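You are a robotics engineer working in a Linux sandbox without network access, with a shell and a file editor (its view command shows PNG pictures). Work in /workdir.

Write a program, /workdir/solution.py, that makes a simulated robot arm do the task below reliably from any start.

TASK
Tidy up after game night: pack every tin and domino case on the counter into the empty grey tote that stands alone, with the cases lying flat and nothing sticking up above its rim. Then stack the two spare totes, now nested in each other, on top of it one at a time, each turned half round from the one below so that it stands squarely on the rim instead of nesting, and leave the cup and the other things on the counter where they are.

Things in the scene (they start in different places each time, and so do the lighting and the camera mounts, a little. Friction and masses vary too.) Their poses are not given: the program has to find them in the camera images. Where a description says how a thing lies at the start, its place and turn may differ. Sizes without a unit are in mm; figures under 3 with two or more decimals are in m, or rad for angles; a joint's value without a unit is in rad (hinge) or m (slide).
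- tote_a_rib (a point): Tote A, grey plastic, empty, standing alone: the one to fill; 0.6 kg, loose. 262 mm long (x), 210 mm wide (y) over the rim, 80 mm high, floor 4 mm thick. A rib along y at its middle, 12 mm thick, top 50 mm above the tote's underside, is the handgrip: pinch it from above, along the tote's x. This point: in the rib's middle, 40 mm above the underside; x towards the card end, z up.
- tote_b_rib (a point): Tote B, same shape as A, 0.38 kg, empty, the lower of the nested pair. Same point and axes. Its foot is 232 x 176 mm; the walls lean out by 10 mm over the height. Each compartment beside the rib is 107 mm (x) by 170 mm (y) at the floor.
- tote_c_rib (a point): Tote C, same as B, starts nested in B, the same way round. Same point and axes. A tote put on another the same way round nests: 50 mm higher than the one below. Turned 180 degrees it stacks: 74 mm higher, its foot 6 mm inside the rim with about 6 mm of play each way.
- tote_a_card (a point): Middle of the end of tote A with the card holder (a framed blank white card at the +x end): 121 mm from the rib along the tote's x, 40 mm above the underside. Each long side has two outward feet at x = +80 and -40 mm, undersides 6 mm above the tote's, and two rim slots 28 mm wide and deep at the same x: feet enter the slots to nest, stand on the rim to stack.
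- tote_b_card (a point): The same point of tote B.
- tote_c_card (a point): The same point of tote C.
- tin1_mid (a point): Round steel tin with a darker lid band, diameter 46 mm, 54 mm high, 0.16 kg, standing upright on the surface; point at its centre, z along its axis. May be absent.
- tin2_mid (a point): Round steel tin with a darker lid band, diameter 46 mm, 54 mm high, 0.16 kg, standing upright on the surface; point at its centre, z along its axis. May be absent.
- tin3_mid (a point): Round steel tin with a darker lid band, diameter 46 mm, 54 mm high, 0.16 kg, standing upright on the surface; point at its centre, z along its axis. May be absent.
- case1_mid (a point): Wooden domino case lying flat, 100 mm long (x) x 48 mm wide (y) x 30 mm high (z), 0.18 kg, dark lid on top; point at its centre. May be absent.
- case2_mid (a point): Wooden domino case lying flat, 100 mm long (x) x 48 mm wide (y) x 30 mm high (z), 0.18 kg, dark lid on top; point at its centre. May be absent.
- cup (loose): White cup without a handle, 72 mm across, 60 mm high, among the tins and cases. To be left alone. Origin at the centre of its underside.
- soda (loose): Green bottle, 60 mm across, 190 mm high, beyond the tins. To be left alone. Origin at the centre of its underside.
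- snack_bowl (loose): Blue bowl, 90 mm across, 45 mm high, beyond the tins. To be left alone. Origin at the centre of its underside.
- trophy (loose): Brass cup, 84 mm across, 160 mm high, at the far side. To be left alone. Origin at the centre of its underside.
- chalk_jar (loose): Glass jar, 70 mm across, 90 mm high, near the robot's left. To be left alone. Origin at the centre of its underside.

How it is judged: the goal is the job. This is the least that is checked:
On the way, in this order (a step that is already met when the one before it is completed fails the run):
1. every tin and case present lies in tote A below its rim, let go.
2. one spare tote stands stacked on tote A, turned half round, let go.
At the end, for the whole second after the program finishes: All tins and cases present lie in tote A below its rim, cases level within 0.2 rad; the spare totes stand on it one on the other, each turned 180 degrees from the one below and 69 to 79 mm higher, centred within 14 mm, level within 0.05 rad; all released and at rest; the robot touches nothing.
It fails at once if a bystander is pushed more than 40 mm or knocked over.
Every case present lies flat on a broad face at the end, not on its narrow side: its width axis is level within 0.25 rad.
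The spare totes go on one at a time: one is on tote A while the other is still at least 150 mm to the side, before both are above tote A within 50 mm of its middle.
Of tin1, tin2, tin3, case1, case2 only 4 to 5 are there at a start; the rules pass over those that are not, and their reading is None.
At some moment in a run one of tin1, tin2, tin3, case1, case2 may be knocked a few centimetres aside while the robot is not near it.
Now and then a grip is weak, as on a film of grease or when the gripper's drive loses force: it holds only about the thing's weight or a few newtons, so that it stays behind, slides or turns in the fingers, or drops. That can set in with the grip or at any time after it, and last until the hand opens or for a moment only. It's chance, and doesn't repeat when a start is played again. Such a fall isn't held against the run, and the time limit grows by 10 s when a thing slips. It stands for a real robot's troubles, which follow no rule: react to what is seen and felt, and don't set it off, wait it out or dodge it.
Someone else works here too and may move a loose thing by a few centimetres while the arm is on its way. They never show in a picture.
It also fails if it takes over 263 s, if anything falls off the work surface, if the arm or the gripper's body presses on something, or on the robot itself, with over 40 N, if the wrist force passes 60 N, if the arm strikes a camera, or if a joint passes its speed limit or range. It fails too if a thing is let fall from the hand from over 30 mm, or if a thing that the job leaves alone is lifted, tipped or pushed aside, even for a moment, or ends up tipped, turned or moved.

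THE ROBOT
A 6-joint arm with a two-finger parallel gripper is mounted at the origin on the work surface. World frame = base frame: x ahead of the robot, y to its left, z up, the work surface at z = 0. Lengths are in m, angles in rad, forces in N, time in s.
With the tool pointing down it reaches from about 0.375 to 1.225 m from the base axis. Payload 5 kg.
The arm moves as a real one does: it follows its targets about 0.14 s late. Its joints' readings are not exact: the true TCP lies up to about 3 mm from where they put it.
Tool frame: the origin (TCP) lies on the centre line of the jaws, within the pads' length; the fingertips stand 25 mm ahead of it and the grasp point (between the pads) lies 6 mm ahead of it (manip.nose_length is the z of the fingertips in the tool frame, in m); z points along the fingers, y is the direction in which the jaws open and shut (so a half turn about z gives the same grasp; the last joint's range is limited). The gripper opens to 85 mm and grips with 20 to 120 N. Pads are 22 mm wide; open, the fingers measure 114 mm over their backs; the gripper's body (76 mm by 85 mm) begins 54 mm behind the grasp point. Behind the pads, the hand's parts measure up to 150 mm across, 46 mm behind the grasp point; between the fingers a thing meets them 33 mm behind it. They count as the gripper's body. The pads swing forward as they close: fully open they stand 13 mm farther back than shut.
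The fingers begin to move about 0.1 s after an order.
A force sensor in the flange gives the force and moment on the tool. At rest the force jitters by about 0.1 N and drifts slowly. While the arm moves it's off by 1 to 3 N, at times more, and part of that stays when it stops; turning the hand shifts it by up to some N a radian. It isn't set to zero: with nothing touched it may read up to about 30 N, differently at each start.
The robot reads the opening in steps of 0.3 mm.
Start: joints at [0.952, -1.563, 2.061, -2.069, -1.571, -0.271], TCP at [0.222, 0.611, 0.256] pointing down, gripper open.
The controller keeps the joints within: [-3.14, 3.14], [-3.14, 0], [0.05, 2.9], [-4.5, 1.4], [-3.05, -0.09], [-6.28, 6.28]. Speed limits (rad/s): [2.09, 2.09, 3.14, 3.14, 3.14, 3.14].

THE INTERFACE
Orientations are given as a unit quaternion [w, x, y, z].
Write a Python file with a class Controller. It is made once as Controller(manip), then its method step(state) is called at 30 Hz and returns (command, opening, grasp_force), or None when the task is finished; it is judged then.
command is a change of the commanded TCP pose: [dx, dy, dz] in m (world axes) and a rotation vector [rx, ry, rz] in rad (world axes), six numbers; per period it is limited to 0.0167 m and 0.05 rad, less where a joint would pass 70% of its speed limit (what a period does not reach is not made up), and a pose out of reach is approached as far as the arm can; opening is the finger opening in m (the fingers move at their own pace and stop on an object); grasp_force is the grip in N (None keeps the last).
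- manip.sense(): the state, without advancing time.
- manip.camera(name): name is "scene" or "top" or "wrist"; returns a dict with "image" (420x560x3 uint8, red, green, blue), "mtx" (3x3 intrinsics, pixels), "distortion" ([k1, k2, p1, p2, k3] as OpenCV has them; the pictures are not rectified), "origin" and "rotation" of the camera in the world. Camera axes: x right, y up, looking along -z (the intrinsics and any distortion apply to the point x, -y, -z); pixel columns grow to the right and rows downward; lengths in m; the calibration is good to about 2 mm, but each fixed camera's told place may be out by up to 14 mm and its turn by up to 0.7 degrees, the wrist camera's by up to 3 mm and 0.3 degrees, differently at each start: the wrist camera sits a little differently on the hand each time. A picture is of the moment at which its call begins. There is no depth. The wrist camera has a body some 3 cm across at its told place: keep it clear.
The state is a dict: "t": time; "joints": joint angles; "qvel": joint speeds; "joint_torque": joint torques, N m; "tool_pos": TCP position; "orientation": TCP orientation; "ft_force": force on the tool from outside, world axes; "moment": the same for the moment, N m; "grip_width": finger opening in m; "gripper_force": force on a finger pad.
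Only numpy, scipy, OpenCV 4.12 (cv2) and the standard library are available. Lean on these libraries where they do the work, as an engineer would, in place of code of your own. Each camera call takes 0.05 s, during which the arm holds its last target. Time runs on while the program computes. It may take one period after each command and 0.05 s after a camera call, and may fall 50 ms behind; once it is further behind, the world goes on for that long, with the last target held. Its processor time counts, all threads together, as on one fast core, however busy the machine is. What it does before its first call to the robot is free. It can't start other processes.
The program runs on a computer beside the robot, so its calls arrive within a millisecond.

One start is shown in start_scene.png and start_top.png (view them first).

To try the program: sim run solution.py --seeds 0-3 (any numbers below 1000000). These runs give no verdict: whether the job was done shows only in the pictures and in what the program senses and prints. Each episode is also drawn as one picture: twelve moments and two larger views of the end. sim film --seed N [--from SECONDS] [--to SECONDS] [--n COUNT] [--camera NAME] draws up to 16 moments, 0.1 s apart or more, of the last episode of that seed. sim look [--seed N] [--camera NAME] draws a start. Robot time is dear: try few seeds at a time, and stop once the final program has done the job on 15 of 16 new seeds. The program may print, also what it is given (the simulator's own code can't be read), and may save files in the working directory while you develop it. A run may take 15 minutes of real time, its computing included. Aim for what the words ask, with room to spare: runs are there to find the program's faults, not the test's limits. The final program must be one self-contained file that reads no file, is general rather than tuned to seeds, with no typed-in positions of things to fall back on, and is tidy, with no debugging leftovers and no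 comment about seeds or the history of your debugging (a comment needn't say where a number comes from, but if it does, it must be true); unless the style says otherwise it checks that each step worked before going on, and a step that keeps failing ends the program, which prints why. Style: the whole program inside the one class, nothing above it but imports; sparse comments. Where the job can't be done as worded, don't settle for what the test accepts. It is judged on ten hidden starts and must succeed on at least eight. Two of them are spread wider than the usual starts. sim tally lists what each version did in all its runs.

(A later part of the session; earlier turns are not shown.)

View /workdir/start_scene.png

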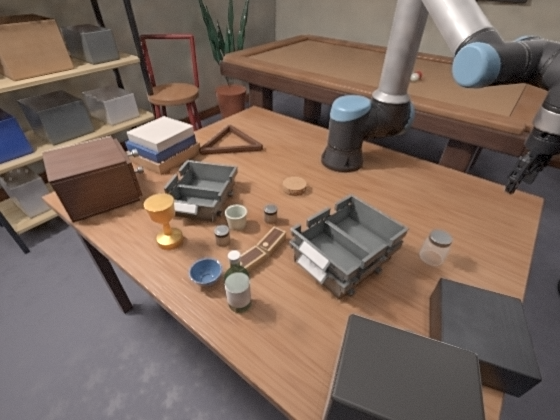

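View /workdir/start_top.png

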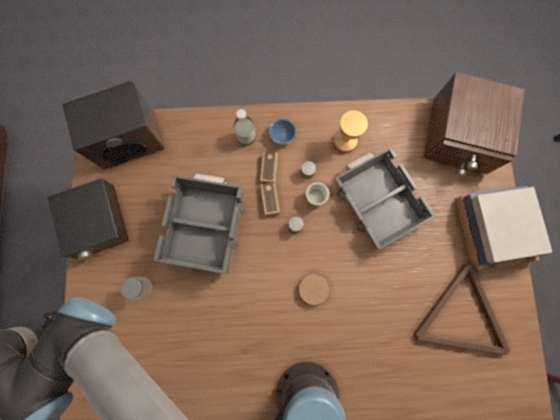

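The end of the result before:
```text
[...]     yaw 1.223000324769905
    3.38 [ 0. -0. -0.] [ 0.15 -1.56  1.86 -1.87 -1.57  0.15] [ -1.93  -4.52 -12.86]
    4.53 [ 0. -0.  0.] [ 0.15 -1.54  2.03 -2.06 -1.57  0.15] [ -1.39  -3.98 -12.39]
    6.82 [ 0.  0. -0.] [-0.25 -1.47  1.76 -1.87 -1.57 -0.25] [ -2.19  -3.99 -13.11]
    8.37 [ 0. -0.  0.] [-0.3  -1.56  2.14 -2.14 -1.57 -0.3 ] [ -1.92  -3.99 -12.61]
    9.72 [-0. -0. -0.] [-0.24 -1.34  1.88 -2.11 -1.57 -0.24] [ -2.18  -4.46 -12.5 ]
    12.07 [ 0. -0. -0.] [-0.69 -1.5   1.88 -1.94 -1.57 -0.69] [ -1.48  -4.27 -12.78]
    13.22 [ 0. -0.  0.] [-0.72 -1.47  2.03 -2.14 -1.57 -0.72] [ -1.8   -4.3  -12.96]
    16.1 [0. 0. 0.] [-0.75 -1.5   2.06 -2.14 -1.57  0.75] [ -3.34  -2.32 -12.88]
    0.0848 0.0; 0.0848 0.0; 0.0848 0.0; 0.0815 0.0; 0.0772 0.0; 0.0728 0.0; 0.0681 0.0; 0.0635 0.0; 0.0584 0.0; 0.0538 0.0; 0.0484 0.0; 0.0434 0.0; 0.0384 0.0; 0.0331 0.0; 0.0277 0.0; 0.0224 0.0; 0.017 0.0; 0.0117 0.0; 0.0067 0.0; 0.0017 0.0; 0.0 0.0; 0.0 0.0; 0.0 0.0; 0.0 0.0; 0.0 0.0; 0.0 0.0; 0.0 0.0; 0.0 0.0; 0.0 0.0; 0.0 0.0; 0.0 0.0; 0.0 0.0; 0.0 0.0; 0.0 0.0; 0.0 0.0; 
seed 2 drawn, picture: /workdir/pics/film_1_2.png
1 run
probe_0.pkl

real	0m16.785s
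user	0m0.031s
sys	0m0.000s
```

```bash
cd /workdir; python3 -c "
import cv2,numpy as np,pickle
L=pickle.load(open('data/probe_0.pkl','rb'))
im=[c['image'][...,::-1] for n,c,s in L if n=='wrist'][1:]
cv2.imwrite('m.png',np.vstack([np.hstack(im[i:i+3]) for i in (0,3,6)]))
cv2.imwrite('m2.png',cv2.resize(np.hstack([im[1],im[6]]),None,fx=1.75,fy=1.75,interpolation=cv2.INTER_CUBIC))"
```

View /workdir/m.png

View /workdir/pics/film_1_2.png

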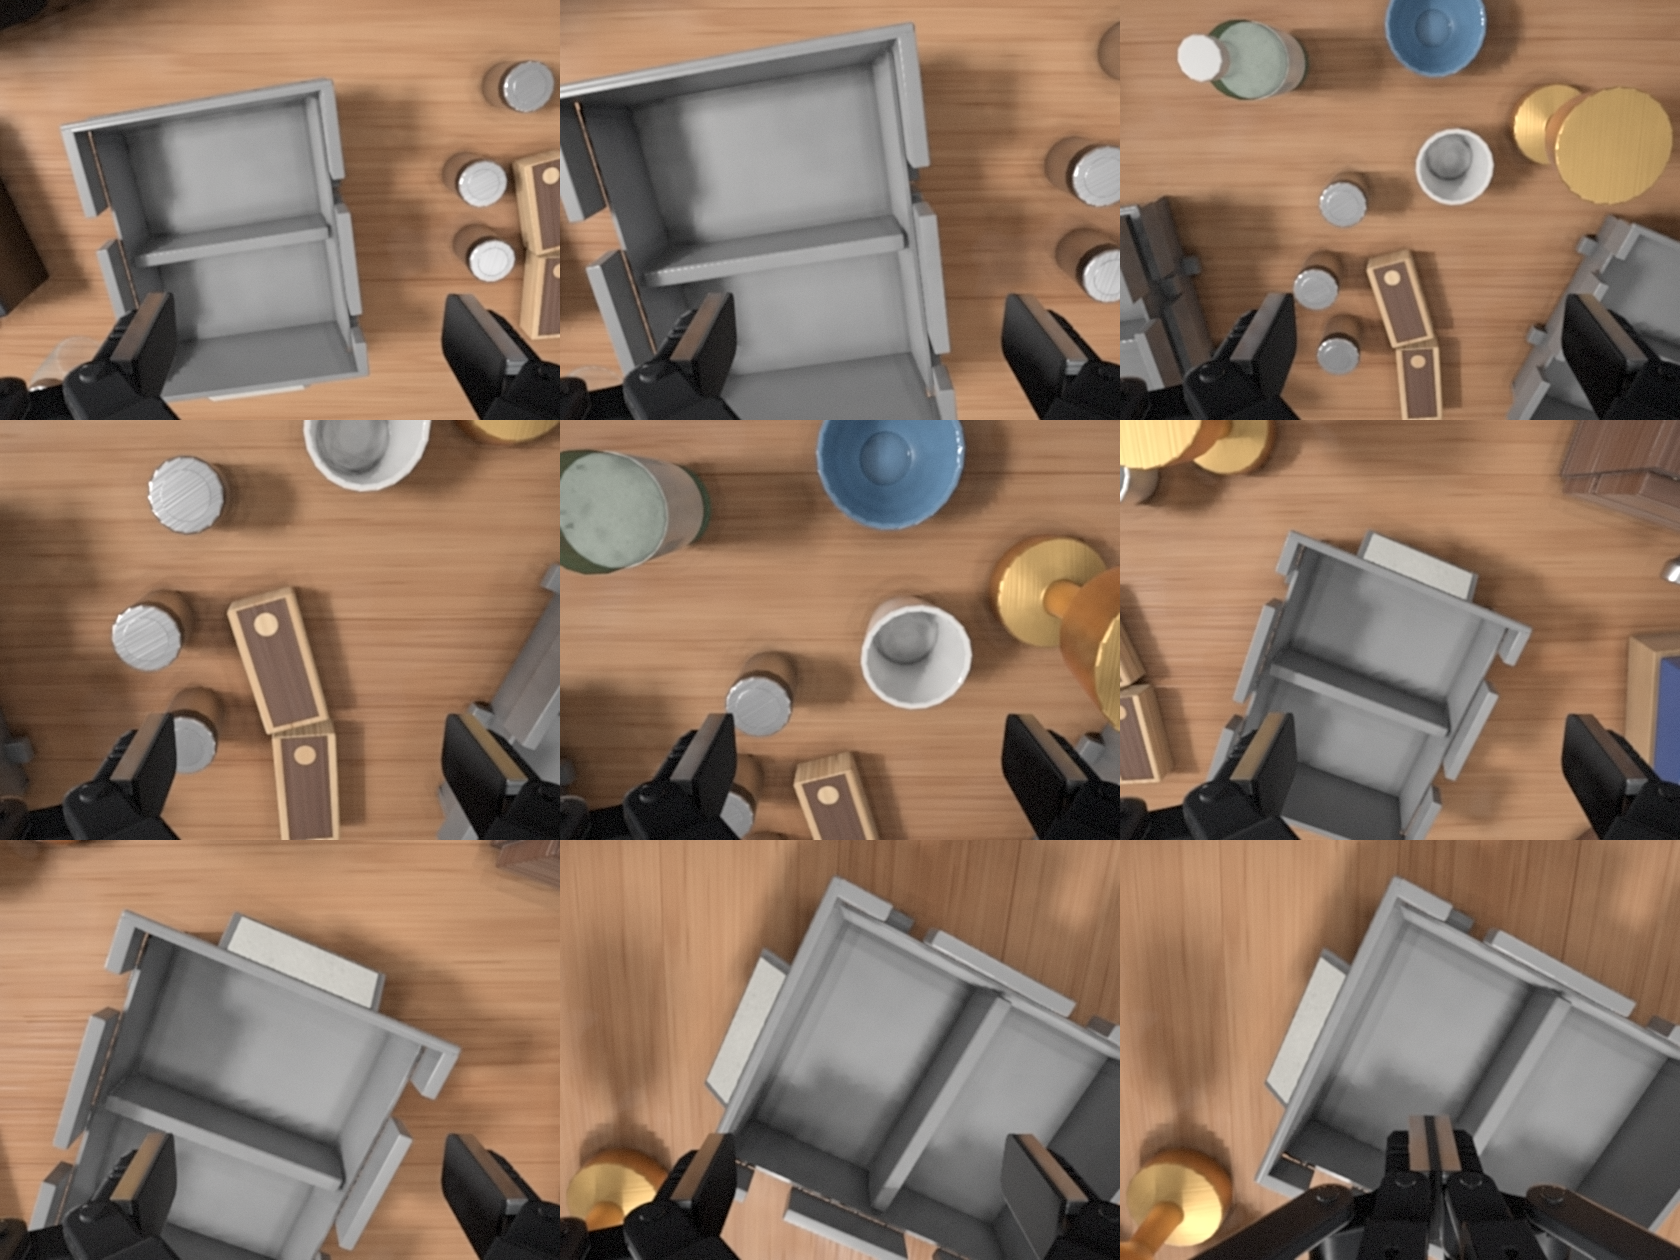

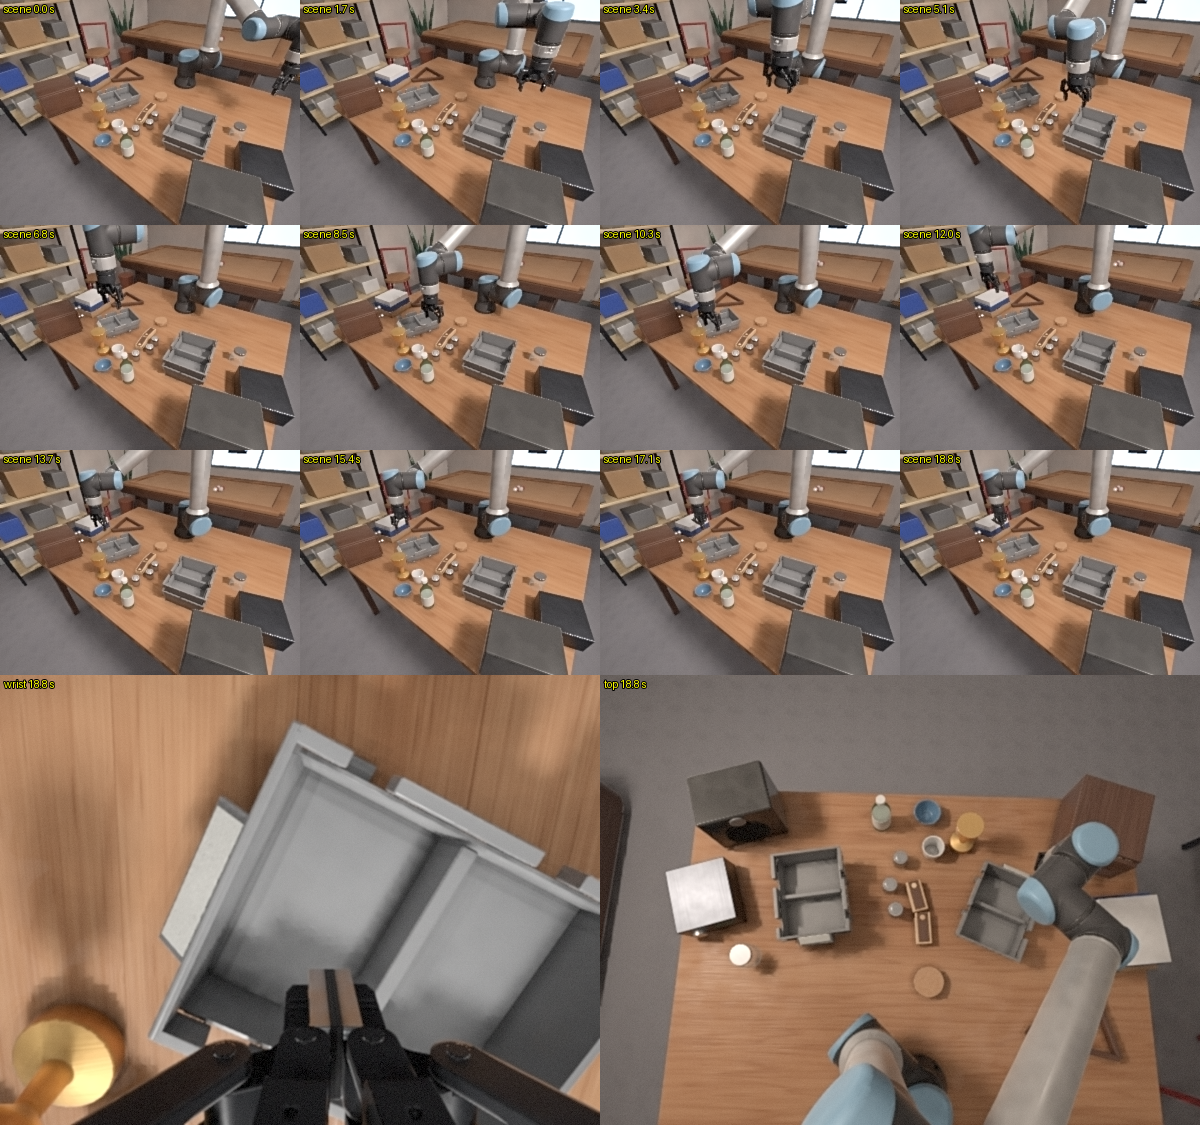

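```bash
cd /workdir; cat > snap.py <<'E'
import pickle, os
class Controller:
    def __init__(s, m): s.m=m
    def step(s, st):
        L=[(n,s.m.camera(n),st) for n in ('top','scene','wrist')]
        pickle.dump(L,open('data/snap_%06d.pkl'%int(abs(L[0][1]['origin'][0])*1e6),'wb'))
E
sim run snap.py --seeds 3-14 | tail -3
cat > o.py <<'E'
import cv2,numpy as np,pickle,glob
from scipy.spatial.transform import Rotation as Rot
L=pickle.load(open('data/probe_0.pkl','rb'))
W=[c for n,c,s in L if n=='wrist'][1:]
def P(c):
    R=Rot.from_quat(c['rotation'],scalar_first=True).as_matrix()@np.diag([1,-1,-1]); return c['mtx']@np.c_[R.T,-R.T@c['origin']]
def back(c,uv,z):
    p=P(c); uv=cv2.undistortPoints(np.array([uv],float),c['mtx'],c['distortion'],P=c['mtx']).ravel()
    q=np.linalg.solve(np.c_[p[:,:2],p[:,2]*z+p[:,3]],[*uv,1]); return q[:2]/q[2]
def ortho(c,x,y,yaw,z,res=.0004,n=(900,640)):
    im=cv2.undistort(c['image'],c['mtx'],c['distortion']); p=P(c); cs,sn=np.cos(yaw),np.sin(yaw)
    H=np.c_[p[:,:2],p[:,2]*z+p[:,3]]@np.array([[cs,-sn,x],[sn,cs,y],[0,0,1]])@np.array([[res,0,-res*n[0]/2],[0,-res,res*n[1]/2],[0,0,1]])
    return cv2.warpPerspective(im,H,n,flags=cv2.INTER_CUBIC|cv2.WARP_INVERSE_MAP)[...,::-1]
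a=back(W[5],(1292-1120,531-420),.08); b=back(W[5],(1530-1120,629-420),.08); print(np.linalg.norm(a-b))
ey=(a-b)/np.linalg.norm(a-b); ex=np.array([ey[1],-ey[0]]); c=(a+b)/2-.131*ex; yaw=np.arctan2(ex[1],ex[0]); print(c,yaw)
a=back(W[3],(228,603-420),.03); b=back(W[3],(330,720-420),.03); cc=(a+b)/2; print(cc)
cv2.imwrite('m.png',np.vstack([np.hstack([ortho(W[5],*c,yaw,.08),ortho(W[6],*c,yaw,.08)]),np.hstack([ortho(W[7],*c,yaw,.08),ortho(W[3],*cc,.3,.03,.00025)])]))
for f in sorted(glob.glob('data/snap*')):
    L=pickle.load(open(f,'rb')); st=L[0][2]; R=Rot.from_quat(st['orientation'],scalar_first=True); c=L[2][1]
    print(L[0][1]['origin'].round(2),L[1][1]['origin'].round(2),R.inv().apply(c['origin']-st['tool_pos']).round(4),(R.inv()*Rot.from_quat(c['rotation'],scalar_first=True)).as_matrix()[:,2].round(3),c['mtx'][0,0].round())
E
python3 o.py
```

View /workdir/m.png

```text
seed 14: ran (1.45 s)
  peaks (forces smoothed over 0.04 s; joint_speed as a share of its limit): {'wrist_N': 0.03, 'joint_speed': 0.0}
12 run
0.20308567237601732
[ 0.52625367 -0.26119663] -0.39397353955060627
[ 0.58241426 -0.00072026]
[0.31 0.06 1.21] [1.12 0.5  0.67] [ 0.0728 -0.0092 -0.1171] [ 0.289  0.001 -0.957] 462.0
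[0.32 0.06 1.22] [1.15 0.54 0.7 ] [ 0.0728 -0.0092 -0.1171] [ 0.289  0.001 -0.957] 462.0
[0.33 0.06 1.23] [1.12 0.53 0.69] [ 0.0728 -0.0092 -0.1171] [ 0.289  0.001 -0.957] 462.0
[0.33 0.08 1.21] [1.14 0.51 0.69] [ 0.0728 -0.0092 -0.1171] [ 0.289  0.001 -0.957] 462.0
[0.34 0.08 1.21] [1.14 0.53 0.7 ] [ 0.0728 -0.0092 -0.1171] [ 0.289  0.001 -0.957] 462.0
[0.34 0.07 1.23] [1.13 0.53 0.68] [ 0.0728 -0.0092 -0.1171] [ 0.289  0.001 -0.957] 462.0
[0.35 0.07 1.23] [1.15 0.51 0.69] [ 0.0728 -0.0092 -0.1171] [ 0.289  0.001 -0.957] 462.0
[0.35 0.08 1.22] [1.15 0.51 0.69] [ 0.0728 -0.0092 -0.1171] [ 0.289  0.001 -0.957] 462.0
[0.36 0.07 1.22] [1.17 0.52 0.67] [ 0.0728 -0.0092 -0.1171] [ 0.289  0.001 -0.957] 462.0
[0.36 0.06 1.22] [1.13 0.52 0.7 ] [ 0.0728 -0.0092 -0.1171] [ 0.289  0.001 -0.957] 462.0
[0.36 0.07 1.23] [1.15 0.52 0.7 ] [ 0.0728 -0.0092 -0.1171] [ 0.289  0.001 -0.957] 462.0
[0.36 0.06 1.23] [1.13 0.53 0.69] [ 0.0728 -0.0092 -0.1171] [ 0.289  0.001 -0.957] 462.0
```

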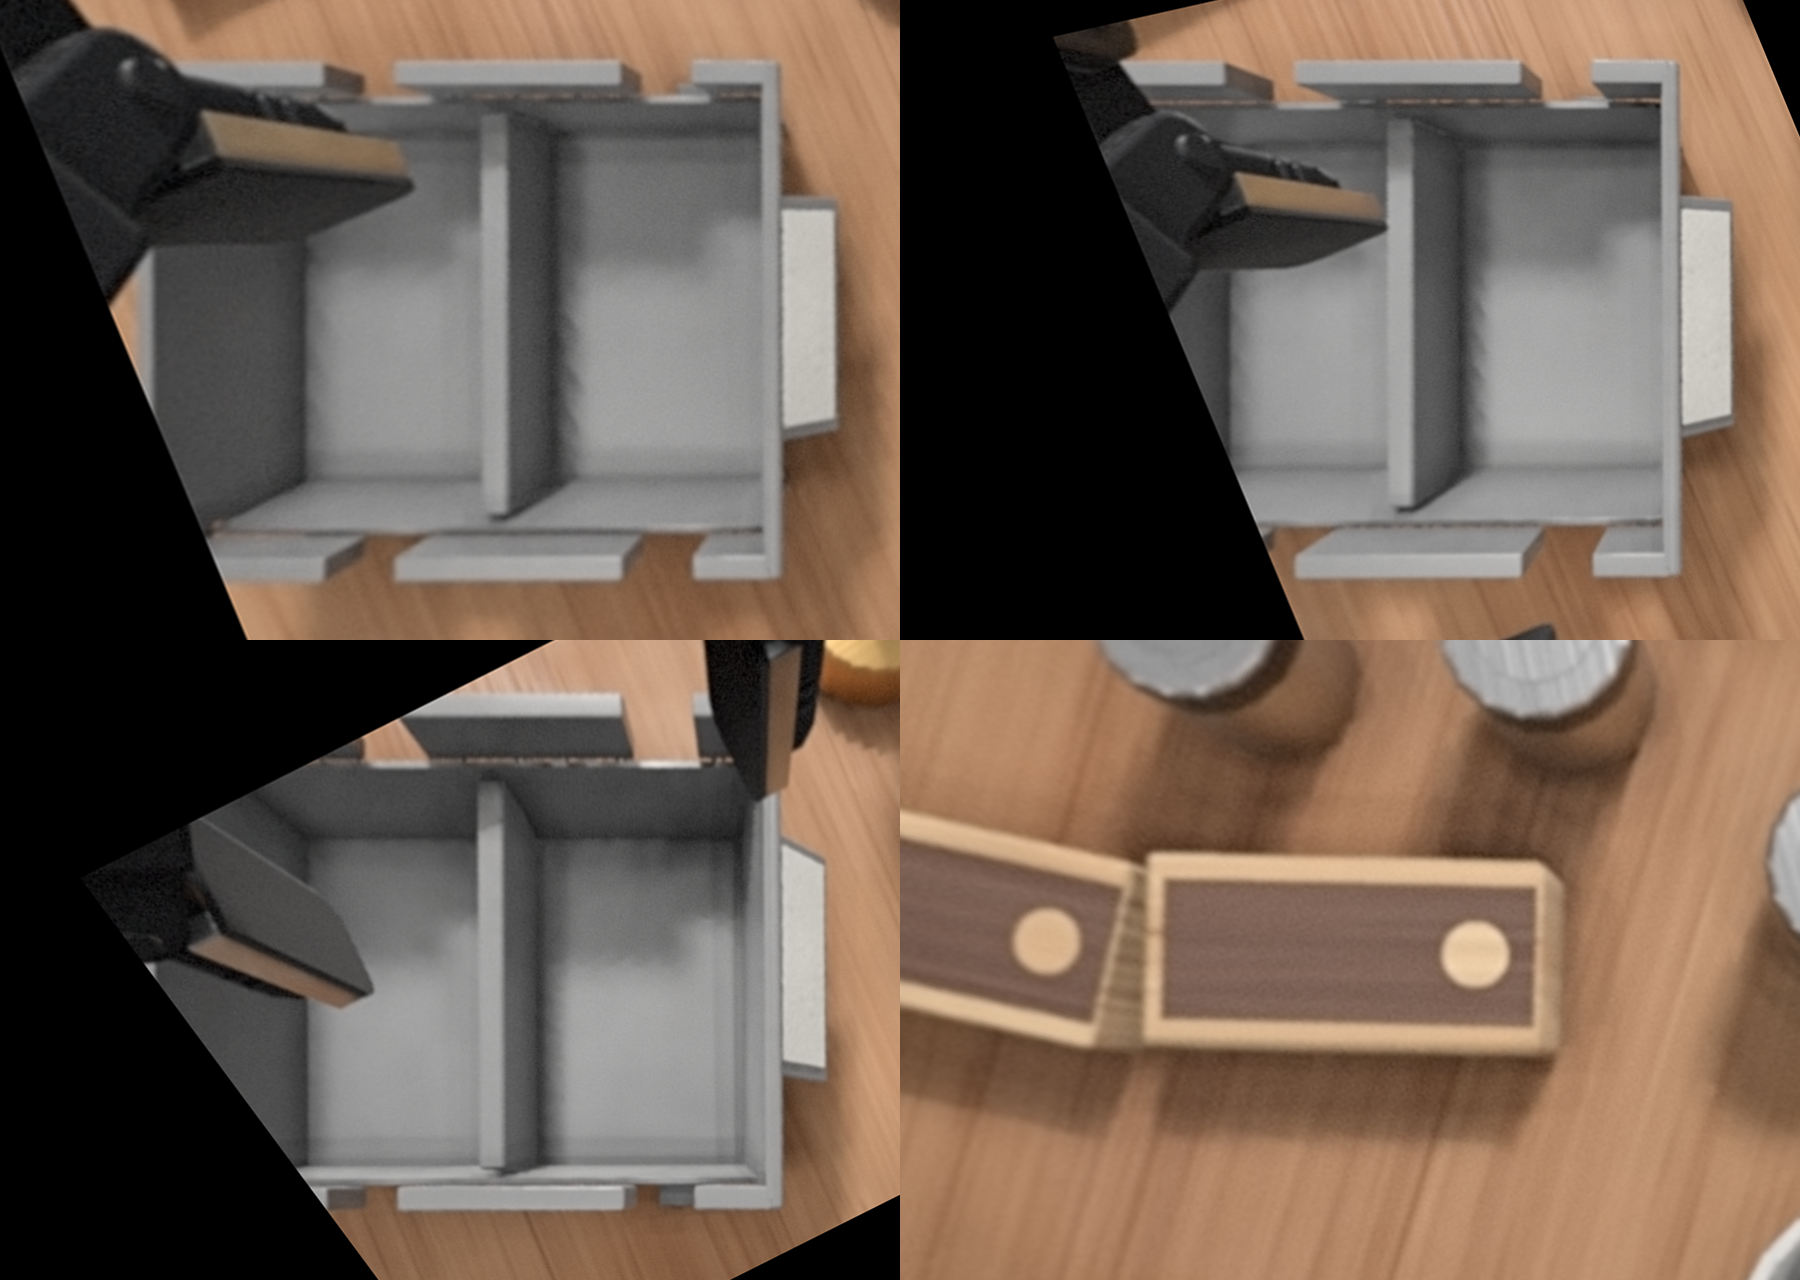

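```bash
cd /workdir; mkdir -p src; cat > src/a_head.py <<'E'
from itertools import product
from types import SimpleNamespace

import cv2
import numpy as np
from scipy.spatial.transform import Rotation


class Controller:
    """Packs the tins and cases into the lone tote, then stacks the spare totes on it.

    Poses are 4x4 matrices; a thing's origin is the middle of its underside. The job
    is a generator that yields one motion command per control period.
    """

    SIZE = {
        "tote": (0.262, 0.210, 0.080),
        "tin": (0.046, 0.046, 0.054),
        "case": (0.100, 0.048, 0.030),
        "cup": (0.072, 0.072, 0.060),
        "bowl": (0.090, 0.090, 0.045),
        "trophy": (0.084, 0.084, 0.160),
        "bottle": (0.060, 0.060, 0.190),
        "jar": (0.070, 0.070, 0.090),
    }
    BYSTANDERS = ("trophy", "bottle", "bowl", "cup", "jar")
    ROUND = BYSTANDERS + ("tin",)
    DOWN = np.diag([1.0, -1.0, -1.0, 1.0])

    # How far a fit may move a pose: x, y, z, then turns about them.
    SLIDE = (0.05, 0.05, 0, 0, 0, 0.3)
    LEVEL = (0.05, 0.05, 0.03, 0, 0, 0.3)
    FREE = (0.05, 0.05, 0.03, 0.1, 0.1, 0.3)
    FIXED = (0,) * 6

    class Failure(Exception):
        pass

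    def __init__(self, manip):
        cv2.setNumThreads(1)
        self.manip = manip
        self.outlines = {kind: self.outline(kind) for kind in self.SIZE}
        self.mounts = {name: np.eye(4) for name in ("top", "scene", "wrist")}
        self.things = []
        self.held = None
        self.opening = 0.085
        self.grip_force = 40.0
        self.state = None
        self.target = None
        self.job = self.tidy_up()

    def step(self, state):
        self.state = state
        if self.target is None:
            self.target = self.tool()
        try:
            return next(self.job), self.opening, self.grip_force
        except StopIteration:
            print("Done: everything is packed and both spare totes are stacked.")
        except self.Failure as failure:
            print(f"Giving up: {failure}.")
        return None

    # Geometry

    @staticmethod
    def pose(position=(0, 0, 0), yaw=0.0):
        c, s = np.cos(yaw), np.sin(yaw)
        x, y, z = position
        return np.array([[c, -s, 0, x], [s, c, 0, y], [0, 0, 1, z], [0, 0, 0, 1.0]])

    @staticmethod
    def quat_pose(position, quat):
        pose = np.eye(4)
        pose[:3, :3] = Rotation.from_quat(quat, scalar_first=True).as_matrix()
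        pose[:3, 3] = position
        return pose

    @staticmethod
    def shifted(pose, shift, turn=(0, 0, 0)):
        pose = pose.copy()
        pose[:3, :3] = Rotation.from_rotvec(turn).as_matrix() @ pose[:3, :3]
        pose[:3, 3] += shift
        return pose

    @staticmethod
    def difference(goal, start):
        turn = Rotation.from_matrix(goal[:3, :3] @ start[:3, :3].T).as_rotvec()
        return goal[:3, 3] - start[:3, 3], turn

    @staticmethod
    def apply(pose, points):
        return points @ np.swapaxes(pose[..., :3, :3], -1, -2) + pose[..., None, :3, 3]

    @staticmethod
    def yaw(pose):
        return np.arctan2(pose[..., 1, 0], pose[..., 0, 0])

    @staticmethod
    def tilt(pose):
        return np.arccos(min(1.0, abs(pose[2, 2])))

    @staticmethod
    def wrap(angle, period=2 * np.pi):
        return (angle + period / 2) % period - period / 2

    @staticmethod
    def apart(a, b):
        return np.linalg.norm(a[..., :2, 3] - b[..., :2, 3], axis=-1)

    def tool(self):
        return self.quat_pose(self.state["tool_pos"], self.state["orientation"])

    def tip(self, width):
        """Tool z of the fingertips, which swing back on their links as they open."""
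        return self.manip.nose_length - 0.0572 + np.sqrt(0.0575**2 - (width / 2 - 0.0057) ** 2)

    def hull(self, kind):
        length, width, height = self.SIZE[kind]
        if kind in self.ROUND:
            angles = np.arange(16) * np.pi / 8
            ring = np.c_[np.cos(angles), np.sin(angles)]
        else:
            steps = np.linspace(-1, 1, 9 if kind == "tote" else 5)
            ring = np.array([p for p in product(steps, steps) if np.abs(p).max() == 1])
        return np.array([(x * length / 2, y * width / 2, z) for z in (0, height) for x, y in ring])

E
cat > src/b_vision.py <<'E'
    # Vision

    def outline(self, kind):
        """Edge samples: position, outward normal, and the weights of the outward change
        in lightness, in colour and in either."""
        rows = []
        length, width, height = self.SIZE[kind]
        grey, bright, dark, any_edge = (-0.3, -0.5, 0.6), (-1, 0, 0), (1, 0, 0), (0, 0, 1)

        def line(start, end, z, normal, weights, spacing=0.005):
            count = max(2, round(np.linalg.norm(np.subtract(end, start)) / spacing))
            rows.extend((x, y, z, *normal, 0, *weights) for x, y in np.linspace(start, end, count))

        def rectangle(x, y, z, weights):
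            for s in (-1, 1):
                line((0.003 - x, s * y), (x - 0.003, s * y), z, (0, s), weights, 0.004)
                line((s * x, 0.003 - y), (s * x, y - 0.003), z, (s, 0), weights, 0.003)

        def circle(radius, z, weights):
            for angle in np.arange(48) * np.pi / 24:
                c, s = np.cos(angle), np.sin(angle)
                rows.append((radius * c, radius * s, z, c, s, 0, *weights))

        if kind == "tote":
            for s in (-1, 1):
                line((s * 0.130, -0.1), (s * 0.130, 0.1), height, (s, 0), grey)
                line((s * 0.006, -0.075), (s * 0.006, 0.075), 0.05, (s, 0), bright, 0.008)
                for a, b in ((-0.122, -0.054), (-0.026, 0.066), (0.094, 0.122)):
                    line((a + 0.003, s * 0.105), (b - 0.003, s * 0.105), height, (0, s), grey)
                    line((a + 0.003, s * 0.096), (b - 0.003, s * 0.096), height, (0, -s), bright, 0.01)
                for x, n in ((-0.054, 1), (-0.026, -1), (0.066, 1), (0.094, -1)):
                    line((x, s * 0.099), (x, s * 0.102), height, (n, 0), grey)
        elif kind == "case":
            rectangle(0.0465, 0.0178, height, dark)
        elif kind == "bottle":
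            circle(width / 2, 0.13, any_edge)
        else:
            circle(width / 2, height, grey if kind in ("tin", "cup", "jar") else any_edge)
        return np.array(rows)

    def picture(self, name):
        self.state = self.manip.sense()
        camera = self.manip.camera(name)
        matrix = np.asarray(camera["mtx"], float)
        image = cv2.undistort(camera["image"], matrix, np.asarray(camera["distortion"], float))
        view = SimpleNamespace(
            name=name, matrix=matrix,
            told=self.quat_pose(camera["origin"], camera["rotation"]) @ self.DOWN,
            lab=cv2.cvtColor(image.astype(np.float32) / 255, cv2.COLOR_RGB2Lab),
            clear=np.pad(np.ones(np.subtract(image.shape[:2], 6), np.uint8), 3))
        if name == "wrist":
            half = self.state["grip_width"] / 2
            tip = self.tip(2 * half)
            finger = ((0.014, -0.004, 0.018, -0.003, 0.04), (0.022, -0.008, 0.038, 0.036, 0.08))
            for side, (x, y0, y1, z0, z1) in product((-1, 1), finger):
                box = product((-x, x), (side * (half + y0), side * (half + y1)), (tip - z0, tip - z1))
                view = self.masked(view, self.apply(self.tool(), np.array(list(box))))
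        return view

    def masked(self, view, points):
        polygon = cv2.convexHull(self.project(view, points)[0].round().astype(np.int32))
        return SimpleNamespace(**{**vars(view), "clear": cv2.fillConvexPoly(view.clear.copy(), polygon, 0)})

    def projection(self, view):
        return view.matrix @ np.linalg.inv(view.told @ self.mounts[view.name])[:3]

    def project(self, view, points):
        projection = self.projection(view)
        rays = points @ projection[:, :3].T + projection[:, 3]
        depth = np.maximum(rays[:, 2:], 0.01)
        return rays[:, :2] / depth, depth

    @staticmethod
    def sample(image, pixels, mode=cv2.INTER_LINEAR):
        return cv2.remap(image, pixels.astype(np.float32), None, mode)

    def visible(self, view, points):
        return self.sample(view.clear, self.project(view, points)[0][None], cv2.INTER_NEAREST)[0] > 0

    def colour(self, view, points):
        points = points[self.visible(view, points)]
        if not len(points):
            return np.full(3, np.nan)
        return np.median(self.sample(view.lab, self.project(view, points)[0][None])[0], axis=0)

    def edges(self, view, thing, reach):
        """Looks up to `reach` pixels across each outline sample for the matching edge."""
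        model = self.outlines[thing.kind]
        points = self.apply(thing.pose, model[:, :3])
        pixels, depth = self.project(view, points)
        along = np.c_[-model[:, 4], model[:, 3], model[:, 5]] @ thing.pose[:3, :3].T
        tangent = self.project(view, points + 1e-4 * along)[0] - pixels
        normal = np.c_[-tangent[:, 1], tangent[:, 0]]
        normal /= np.linalg.norm(normal, axis=1, keepdims=True) + 1e-12
        steps = np.arange(-reach - 1.5, reach + 1.6, 0.5)
        rays = pixels[:, None] + steps[:, None] * normal[:, None]
        profile = self.sample(view.lab, rays, cv2.INTER_CUBIC)
        seen = self.sample(view.clear, rays, cv2.INTER_NEAREST).all(axis=1)
        change = profile[:, 4:] - profile[:, :-4]
        strength = (model[:, 6:7] * change[..., 0] + model[:, 7:8] * (change @ (0, 0.6, 0.8))
                    + model[:, 8:9] * np.linalg.norm(change, axis=2))
        before, middle, after = strength[:, :-2], strength[:, 1:-1], strength[:, 2:]
        peaks = middle * (middle >= before) * (middle > after)
        best = np.arange(len(model)), np.argmax(peaks * (1 - 0.5 * (steps[3:-3] / reach) ** 2), axis=1)
        bend = np.maximum(2 * middle[best] - before[best] - after[best], 1e-6)
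        error = steps[3:-3][best[1]] + 0.25 * np.clip((after[best] - before[best]) / bend, -1, 1)
        matrix = self.projection(view)[:, :3]
        slope = (normal @ matrix[:2] - np.sum(normal * pixels, axis=1)[:, None] * matrix[2]) / depth
        weight = seen * np.clip((peaks[best] - 1.5) / 5, 0, 1)
        return points, slope, error, weight, seen

    def fit(self, views, things, freedom, reaches=(6, 4, 3, 2, 2), camera=FIXED):
        """Robust Gauss-Newton fit of poses, and of the camera's mount, to image edges.
        Leaves on each thing the share of its outline that is seen and that fits."""
        sigma = np.r_[np.tile(freedom, len(things)), camera]
        total = np.zeros(len(sigma))
        for reach in reaches:
            rows, errors, weights = [], [], []
            for view, (i, thing) in product(views, enumerate(things)):
                points, slope, error, weight, _ = self.edges(view, thing, reach)
                eye = view.told @ self.mounts[view.name]
                row = np.zeros((len(points), len(sigma)))
                row[:, 6 * i:6 * i + 6] = np.c_[slope, np.cross(points - thing.pose[:3, 3], slope)]
                row[:, -6:] = -np.c_[slope @ eye[:3, :3], np.cross(points - eye[:3, 3], slope) @ eye[:3, :3]]
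                rows.append(row * sigma)
                errors.append(error)
                weights.append(weight)
            rows, errors, weights = map(np.concatenate, (rows, errors, weights))
            update = np.zeros(len(sigma))
            for scale in (reach, reach / 2, reach / 4, reach / 4):
                weighted = rows.T * weights / (1 + ((errors - rows @ update) / scale) ** 2)
                update = np.linalg.solve(weighted @ rows + np.eye(len(sigma)), weighted @ errors - total)
            total += update
            *moves, mount = (update * sigma).reshape(-1, 2, 3)
            for thing, move in zip(things, moves):
                thing.pose = self.shifted(thing.pose, *move)
            self.mounts[views[0].name] = self.mounts[views[0].name] @ self.shifted(np.eye(4), *mount)
        for thing in things:
            _, _, error, weight, seen = map(np.concatenate, zip(*(self.edges(v, thing, 2) for v in views)))
            thing.seen = seen.mean()
            thing.quality = np.sum((weight > 0.3) & (np.abs(error) < 1.2)) / max(seen.sum(), 12)

    def search(self, view, kind, centre, radius, count, yaws=None, threshold=0.3):
        """Finds level poses whose outline runs along edges of the picture, seen from above."""
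        model = self.outlines[kind]
        model = model[model[:, 2] == model[0, 2]]
        cell = 0.004 if kind == "tote" else 0.002 if view.name == "wrist" else 0.003
        pad = int(np.linalg.norm(model[:, :2], axis=1).max() / cell) + 2
        cells = int(radius / cell)
        size = 2 * (cells + pad) + 1
        x0, y0 = np.asarray(centre[:2]) - (cells + pad + 0.25) * cell
        plane = [[cell / 2, 0, x0], [0, cell / 2, y0], [0, 0, centre[2] + model[0, 2]], [0, 0, 1]]
        lab, clear = (
            cv2.resize(cv2.warpPerspective(image, self.projection(view) @ plane, (2 * size, 2 * size),
                                           flags=cv2.INTER_LINEAR | cv2.WARP_INVERSE_MAP),
                       (size, size), interpolation=cv2.INTER_AREA)
            for image in (view.lab, view.clear))
        gx, gy = cv2.Sobel(lab, -1, 1, 0, scale=0.25), cv2.Sobel(lab, -1, 0, 1, scale=0.25)
        xx, yy, xy = (cv2.transform(g, np.ones((1, 3))) for g in (gx * gx, gy * gy, gx * gy))
        field = np.dstack([xx - yy, 2 * xy]) * (cv2.erode(clear, None) / (xx + yy + 50))[..., None]
        if yaws is None:
            yaws = [0.0] if kind in self.ROUND else np.radians(np.arange(0, 180, 4 if kind == "tote" else 7.5))
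        scores = []
        for yaw in yaws:
            spots = (model[:, 0] + 1j * model[:, 1]) * np.exp(1j * yaw) / cell
            doubled = ((model[:, 3] + 1j * model[:, 4]) * np.exp(1j * yaw)) ** 2 / len(model)
            template = np.zeros((2 * pad + 1, 2 * pad + 1, 2), np.float32)
            index = tuple(np.round(part).astype(int) + pad for part in (spots.imag, spots.real))
            np.add.at(template, index, np.c_[doubled.real, doubled.imag])
            scores.append(cv2.matchTemplate(field, template, cv2.TM_CCORR))
        scores = np.array(scores)
        best = scores.max(axis=0)
        rows, columns = np.nonzero((best == cv2.dilate(best, np.ones((9, 9)))) & (best > threshold))
        peaks = sorted(zip(rows, columns), key=lambda peak: -best[peak])[:count]
        return [SimpleNamespace(kind=kind, score=best[r, c], pose=self.pose(
            np.add(centre, (cell * (c - cells), cell * (r - cells), 0)), yaws[scores[:, r, c].argmax()]))
            for r, c in peaks]

E
cat > dev.py <<'E'
import pickle,glob,cv2,numpy as np,time
from types import SimpleNamespace as NS
np.set_printoptions(precision=4,suppress=True,linewidth=170)
def load():
    src=''.join(open(f).read() for f in sorted(glob.glob('src/*.py'))); g={}; exec(compile(src,'solution.py','exec'),g)
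    C=g['Controller']
    if not hasattr(C,'tidy_up'): C.tidy_up=lambda s:None
    return C
class Fake:
    nose_length=.025
    def sense(s): return s.e[2]
    def camera(s,n): return s.e[1]
def new(): return load()(Fake())
def view(c,e): c.manip.e=e; return c.picture(e[0])
def draw(c,v,things,k=2):
    im=(cv2.cvtColor(v.lab,cv2.COLOR_Lab2BGR)*255); im[v.clear==0,0]+=60
    im=cv2.resize(im.clip(0,255).astype(np.uint8),None,fx=k,fy=k,interpolation=cv2.INTER_CUBIC)
    for t in things:
        px=(c.project(v,c.apply(t.pose,c.outlines[t.kind][:,:3]))[0]+.5)*k-.5
        for p in px: cv2.circle(im,tuple(int(round(x)) for x in p),1 if k>1 else 0,(0,0,255),-1)
        cv2.putText(im,t.kind,tuple(int(x) for x in px.mean(0)),0,.4,(0,255,0))
    return im
def sheet(ims,n,f='m.png'):
    ims=list(ims); ims+=[ims[0]*0]*(-len(ims)%n); cv2.imwrite(f,np.vstack([np.hstack(ims[i:i+n]) for i in range(0,len(ims),n)]))
E
cat > t1.py <<'E'
from dev import *
ims=[]
E=[pickle.load(open(f,'rb'))[0] for f in sorted(glob.glob('data/snap*'))][:4]+[e for e in pickle.load(open('data/probe_0.pkl','rb')) if e[0]=='wrist'][3:6]
for e in E:
    c=new(); v=view(c,e); print(e[0]); al=[]
    for k in c.SIZE:
        t0=time.time(); L=c.search(v,k,(.6,0,0),.6 if e[0]=='top' else .25,4); dt=time.time()-t0
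        for t in L:
            c.fit([v],[t],c.LEVEL if k=='tote' or e[0]=='wrist' else c.SLIDE,(3,2,2))
            m=c.outlines[k][:,:3]
            if t.quality>.6: print('  ',k,'%.2f %.2f %.2f'%(t.score,t.quality,t.seen),t.pose[:3,3].round(3),c.colour(v,c.apply(t.pose,m*(.7,.7,1))).round(),round(dt,2))
E
python3 t1.py
```

```text
top
   tote 0.57 0.84 1.00 [ 0.503 -0.258  0.006] [44.  0.  3.] 0.41
   tote 0.52 0.71 1.00 [ 0.54   0.281 -0.016] [46.  0.  3.] 0.41
   tin 0.84 1.00 1.00 [ 0.655 -0.074  0.   ] [78.  3.  8.] 0.03
   tin 0.83 1.00 1.00 [0.444 0.102 0.   ] [74.  3.  8.] 0.03
   tin 0.77 1.00 1.00 [ 0.544 -0.042  0.   ] [73.  3.  8.] 0.03
   tin 0.51 0.73 1.00 [0.778 0.014 0.   ] [ 63.  -1. -11.] 0.03
   case 0.70 0.84 1.00 [0.701 0.044 0.   ] [51. 12. 18.] 0.33
   case 0.60 0.95 1.00 [0.596 0.054 0.   ] [52. 11. 18.] 0.33
   case 0.55 0.81 1.00 [0.502 0.252 0.   ] [36.  0.  3.] 0.33
   cup 0.75 1.00 1.00 [ 0.71  -0.175  0.   ] [59.  1.  9.] 0.03
   cup 0.47 0.60 1.00 [0.373 0.523 0.   ] [64.  2.  7.] 0.03
   cup 0.45 0.65 1.00 [ 0.799 -0.13   0.   ] [68.  8. 34.] 0.03
   bowl 0.79 0.83 1.00 [0.803 0.011 0.   ] [ 44.  -1. -14.] 0.03
   bowl 0.78 1.00 1.00 [ 0.871 -0.158  0.   ] [80.  8. 39.] 0.03
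   bowl 0.74 1.00 1.00 [ 0.311 -0.041  0.   ] [64. 11. 24.] 0.03
   bowl 0.38 0.69 1.00 [ 0.721 -0.17   0.   ] [58.  4. 12.] 0.03
   trophy 0.81 1.00 1.00 [ 0.816 -0.136  0.   ] [81.  8. 39.] 0.03
   trophy 0.72 1.00 1.00 [ 0.311 -0.031  0.   ] [64. 11. 23.] 0.03
   bottle 0.66 1.00 1.00 [0.371 0.501 0.   ] [65.  2.  6.] 0.03
   bottle 0.65 0.88 1.00 [ 0.69  -0.165  0.   ] [58.  1.  9.] 0.03
   bottle 0.45 0.69 1.00 [0.773 0.01  0.   ] [ 44.  -1. -15.] 0.03
   jar 0.73 1.00 1.00 [ 0.7   -0.169  0.   ] [59.  1.  9.] 0.03
   jar 0.48 0.60 1.00 [0.371 0.511 0.   ] [64.  2.  7.] 0.03
   jar 0.48 0.62 1.00 [ 0.786 -0.125  0.   ] [68.  8. 34.] 0.03
top
   tin 0.77 1.00 1.00 [ 0.445 -0.028  0.   ] [76.  5.  7.] 0.03
   tin 0.71 1.00 1.00 [0.525 0.076 0.   ] [68.  5.  7.] 0.03
   tin 0.56 0.81 1.00 [0.539 0.001 0.   ] [67.  2.  9.] 0.03
   case 0.70 0.86 1.00 [0.687 0.072 0.   ] [43. 11. 19.] 0.31
   case 0.58 0.88 1.00 [ 0.614 -0.115  0.   ] [48. 12. 19.] 0.31
   case 0.50 0.67 1.00 [ 0.487 -0.2    0.   ] [40.  2.  4.] 0.31
   cup 0.83 1.00 1.00 [ 0.555 -0.003  0.   ] [63.  2. 10.] 0.03
   cup 0.51 0.62 1.00 [0.784 0.145 0.   ] [64.  1. 13.] 0.03
   bowl 0.75 0.92 1.00 [0.797 0.006 0.   ] [ 40.  -2. -10.] 0.03
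   bowl 0.60 1.00 1.00 [ 0.833 -0.186  0.   ] [66.  9. 36.] 0.03
   bowl 0.47 0.98 1.00 [ 0.302 -0.033  0.   ] [69. 12. 28.] 0.03
   bowl 0.38 0.62 1.00 [ 0.32 -0.03  0.  ] [68. 12. 26.] 0.03
   trophy 0.75 0.62 1.00 [0.747 0.012 0.   ] [ 39.  -2. -10.] 0.03
   trophy 0.59 1.00 1.00 [ 0.783 -0.162  0.   ] [66.  9. 36.] 0.03
   trophy 0.38 0.75 1.00 [ 0.303 -0.025  0.   ] [69. 12. 28.] 0.03
   trophy 0.38 0.60 1.00 [ 0.319 -0.022  0.   ] [68. 12. 27.] 0.03
   bottle 0.76 0.92 1.00 [0.546 0.002 0.   ] [66.  2.  9.] 0.03
   bottle 0.53 0.69 1.00 [0.75  0.139 0.   ] [72.  1. 12.] 0.03
   bottle 0.52 0.94 1.00 [0.344 0.457 0.   ] [57.  4.  5.] 0.03
   bottle 0.46 0.71 1.00 [0.774 0.013 0.   ] [ 46.  -3. -10.] 0.03
   jar 0.81 1.00 1.00 [ 0.549 -0.001  0.   ] [63.  2. 10.] 0.03
   jar 0.51 0.60 1.00 [0.772 0.143 0.   ] [64.  1. 13.] 0.03
top
   tin 0.87 1.00 1.00 [0.679 0.089 0.   ] [81.  3. 10.] 0.03
   tin 0.85 1.00 1.00 [ 0.427 -0.091  0.   ] [81.  3. 10.] 0.03
   tin 0.82 1.00 1.00 [0.527 0.085 0.   ] [80.  3. 10.] 0.03
   tin 0.52 0.75 1.00 [0.615 0.179 0.   ] [66.  2.  9.] 0.03
   case 0.67 0.84 1.00 [ 0.7   -0.017  0.   ] [52. 11. 20.] 0.31
   cup 0.86 0.96 1.00 [0.629 0.18  0.   ] [71.  2. 10.] 0.03
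   cup 0.53 0.60 1.00 [0.331 0.518 0.   ] [65.  3.  9.] 0.03
   bowl 0.76 0.94 1.00 [0.828 0.023 0.   ] [ 48.  -3. -10.] 0.03
   bowl 0.75 1.00 1.00 [ 0.798 -0.158  0.   ] [75.  9. 39.] 0.03
   bowl 0.58 1.00 1.00 [ 0.297 -0.038  0.   ] [72. 11. 27.] 0.03
   trophy 0.79 0.83 1.00 [0.775 0.025 0.   ] [ 46.  -3. -11.] 0.03
   trophy 0.75 1.00 1.00 [ 0.752 -0.136  0.   ] [75.  9. 39.] 0.03
   trophy 0.51 1.00 1.00 [ 0.3   -0.029  0.   ] [72. 11. 27.] 0.03
   bottle 0.77 0.83 1.00 [0.616 0.177 0.   ] [76.  2.  9.] 0.03
   bottle 0.71 0.96 1.00 [0.331 0.497 0.   ] [66.  2.  8.] 0.03
   bottle 0.53 0.65 1.00 [0.801 0.029 0.   ] [ 56.  -3. -11.] 0.03
   jar 0.87 0.96 1.00 [0.622 0.177 0.   ] [71.  2. 10.] 0.03
   jar 0.53 0.62 1.00 [0.331 0.506 0.   ] [65.  3.  8.] 0.03
top
   tote 0.44 0.78 1.00 [ 0.497 -0.26   0.041] [50.  1.  4.] 0.36
   tote 0.43 0.66 1.00 [ 0.504  0.368 -0.009] [57.  1.  5.] 0.36
   tin 0.70 0.85 1.00 [0.588 0.088 0.   ] [62.  5.  5.] 0.03
   tin 0.69 0.90 1.00 [ 0.458 -0.049  0.   ] [59.  4.  5.] 0.03
   tin 0.66 0.85 1.00 [0.538 0.014 0.   ] [60.  5.  5.] 0.03
   case 0.69 1.00 1.00 [ 0.606 -0.065  0.   ] [39.  9. 17.] 0.32
   case 0.61 0.97 1.00 [ 0.71  -0.057  0.   ] [39.  9. 18.] 0.32
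   case 0.50 0.83 1.00 [0.53 0.56 0.  ] [15.  6. 11.] 0.32
   cup 0.86 0.98 1.00 [0.738 0.04  0.   ] [66.  1.  8.] 0.03
   cup 0.55 0.71 1.00 [0.763 0.159 0.   ] [67.  2. 11.] 0.03
   bowl 0.76 0.92 1.00 [ 0.84  -0.028  0.   ] [ 45.  -3. -13.] 0.03
   bowl 0.72 1.00 1.00 [ 0.827 -0.2    0.   ] [64.  7. 35.] 0.03
   bowl 0.71 1.00 1.00 [ 0.309 -0.035  0.   ] [52.  9. 23.] 0.03
   bowl 0.49 0.69 1.00 [0.741 0.032 0.   ] [65.  3. 10.] 0.03
   trophy 0.76 0.92 1.00 [ 0.791 -0.017  0.   ] [ 45.  -3. -12.] 0.03
   trophy 0.71 1.00 1.00 [ 0.778 -0.172  0.   ] [64.  7. 34.] 0.03
   trophy 0.67 1.00 1.00 [ 0.312 -0.023  0.   ] [52.  9. 23.] 0.03
   trophy 0.44 0.65 1.00 [0.702 0.035 0.   ] [61.  3. 11.] 0.03
   bottle 0.89 1.00 1.00 [0.32  0.453 0.   ] [100.   0.   0.] 0.03
   bottle 0.73 0.81 1.00 [0.718 0.039 0.   ] [67.  1.  8.] 0.03
   bottle 0.52 0.71 1.00 [0.73  0.153 0.   ] [67.  3. 11.] 0.03
   bottle 0.49 0.62 1.00 [ 0.803 -0.034  0.   ] [ 52.  -3. -12.] 0.03
   jar 0.86 0.98 1.00 [0.727 0.042 0.   ] [66.  1.  8.] 0.03
   jar 0.54 0.67 1.00 [0.752 0.157 0.   ] [67.  2. 11.] 0.03
wrist
   tin 0.83 0.98 1.00 [ 0.693  0.058 -0.024] [69.  0.  0.] 0.02
   tin 0.83 0.73 1.00 [ 0.519  0.07  -0.02 ] [58.  0.  0.] 0.02
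   tin 0.77 0.81 1.00 [ 0.746 -0.045 -0.013] [57.  0.  1.] 0.02
   case 0.91 1.00 1.00 [ 0.58  -0.    -0.004] [42.  9. 12.] 0.28
   case 0.64 1.00 0.84 [ 0.471 -0.023 -0.01 ] [40.  9. 12.] 0.28
   case 0.51 0.69 1.00 [ 0.555 -0.007 -0.01 ] [43.  9. 12.] 0.28
   cup 0.94 1.00 1.00 [ 0.736 -0.05  -0.005] [63.  0.  2.] 0.02
   cup 0.50 0.62 1.00 [ 0.775 -0.139 -0.003] [67.  6. 34.] 0.02
   trophy 0.59 1.00 0.92 [ 0.77  -0.154 -0.012] [66.  6. 34.] 0.02
   bottle 0.94 1.00 1.00 [ 0.751 -0.042 -0.004] [63.  0.  2.] 0.02
   bottle 0.51 0.62 1.00 [ 0.784 -0.116 -0.003] [67.  6. 34.] 0.02
   bottle 0.46 0.71 0.65 [ 0.849 -0.022  0.029] [ 38.  -3. -17.] 0.02
   jar 0.84 1.00 1.00 [ 0.739 -0.049 -0.023] [63.  0.  2.] 0.02
   jar 0.47 0.61 0.65 [ 0.854 -0.026  0.033] [ 38.  -3. -17.] 0.02
   jar 0.42 0.62 1.00 [ 0.777 -0.135 -0.021] [67.  6. 34.] 0.02
wrist
   tin 0.87 0.92 1.00 [ 0.698  0.06  -0.019] [72.  0.  0.] 0.02
   tin 0.86 1.00 1.00 [ 0.605  0.091 -0.014] [73.  0.  0.] 0.02
   case 0.89 1.00 1.00 [ 0.581  0.001 -0.002] [45.  9. 11.] 0.27
   case 0.67 1.00 0.83 [ 0.475 -0.021 -0.004] [43.  9. 11.] 0.27
   case 0.54 0.70 1.00 [ 0.558 -0.005 -0.005] [45.  9. 11.] 0.27
   cup 0.45 1.00 0.52 [ 0.737 -0.049 -0.005] [58.  0.  1.] 0.02
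   bottle 0.39 1.00 0.52 [ 0.731 -0.041 -0.028] [59.  0.  1.] 0.02
   jar 0.37 1.00 0.52 [ 0.736 -0.048 -0.027] [58.  0.  1.] 0.02
wrist
   tin 0.56 0.90 0.65 [ 0.692  0.059 -0.018] [64.  0.  0.] 0.02
   case 0.52 1.00 0.56 [ 0.579  0.001 -0.006] [40.  9. 11.] 0.26
   case 0.47 0.77 0.73 [ 0.599  0.007 -0.006] [40.  9. 11.] 0.26
   cup 0.92 1.00 1.00 [ 0.736 -0.05  -0.006] [63.  0.  1.] 0.02
   cup 0.47 0.71 1.00 [ 0.777 -0.138 -0.014] [61.  6. 34.] 0.02
   cup 0.46 0.89 0.77 [ 0.829  0.144 -0.019] [64. -4.  5.] 0.02
```

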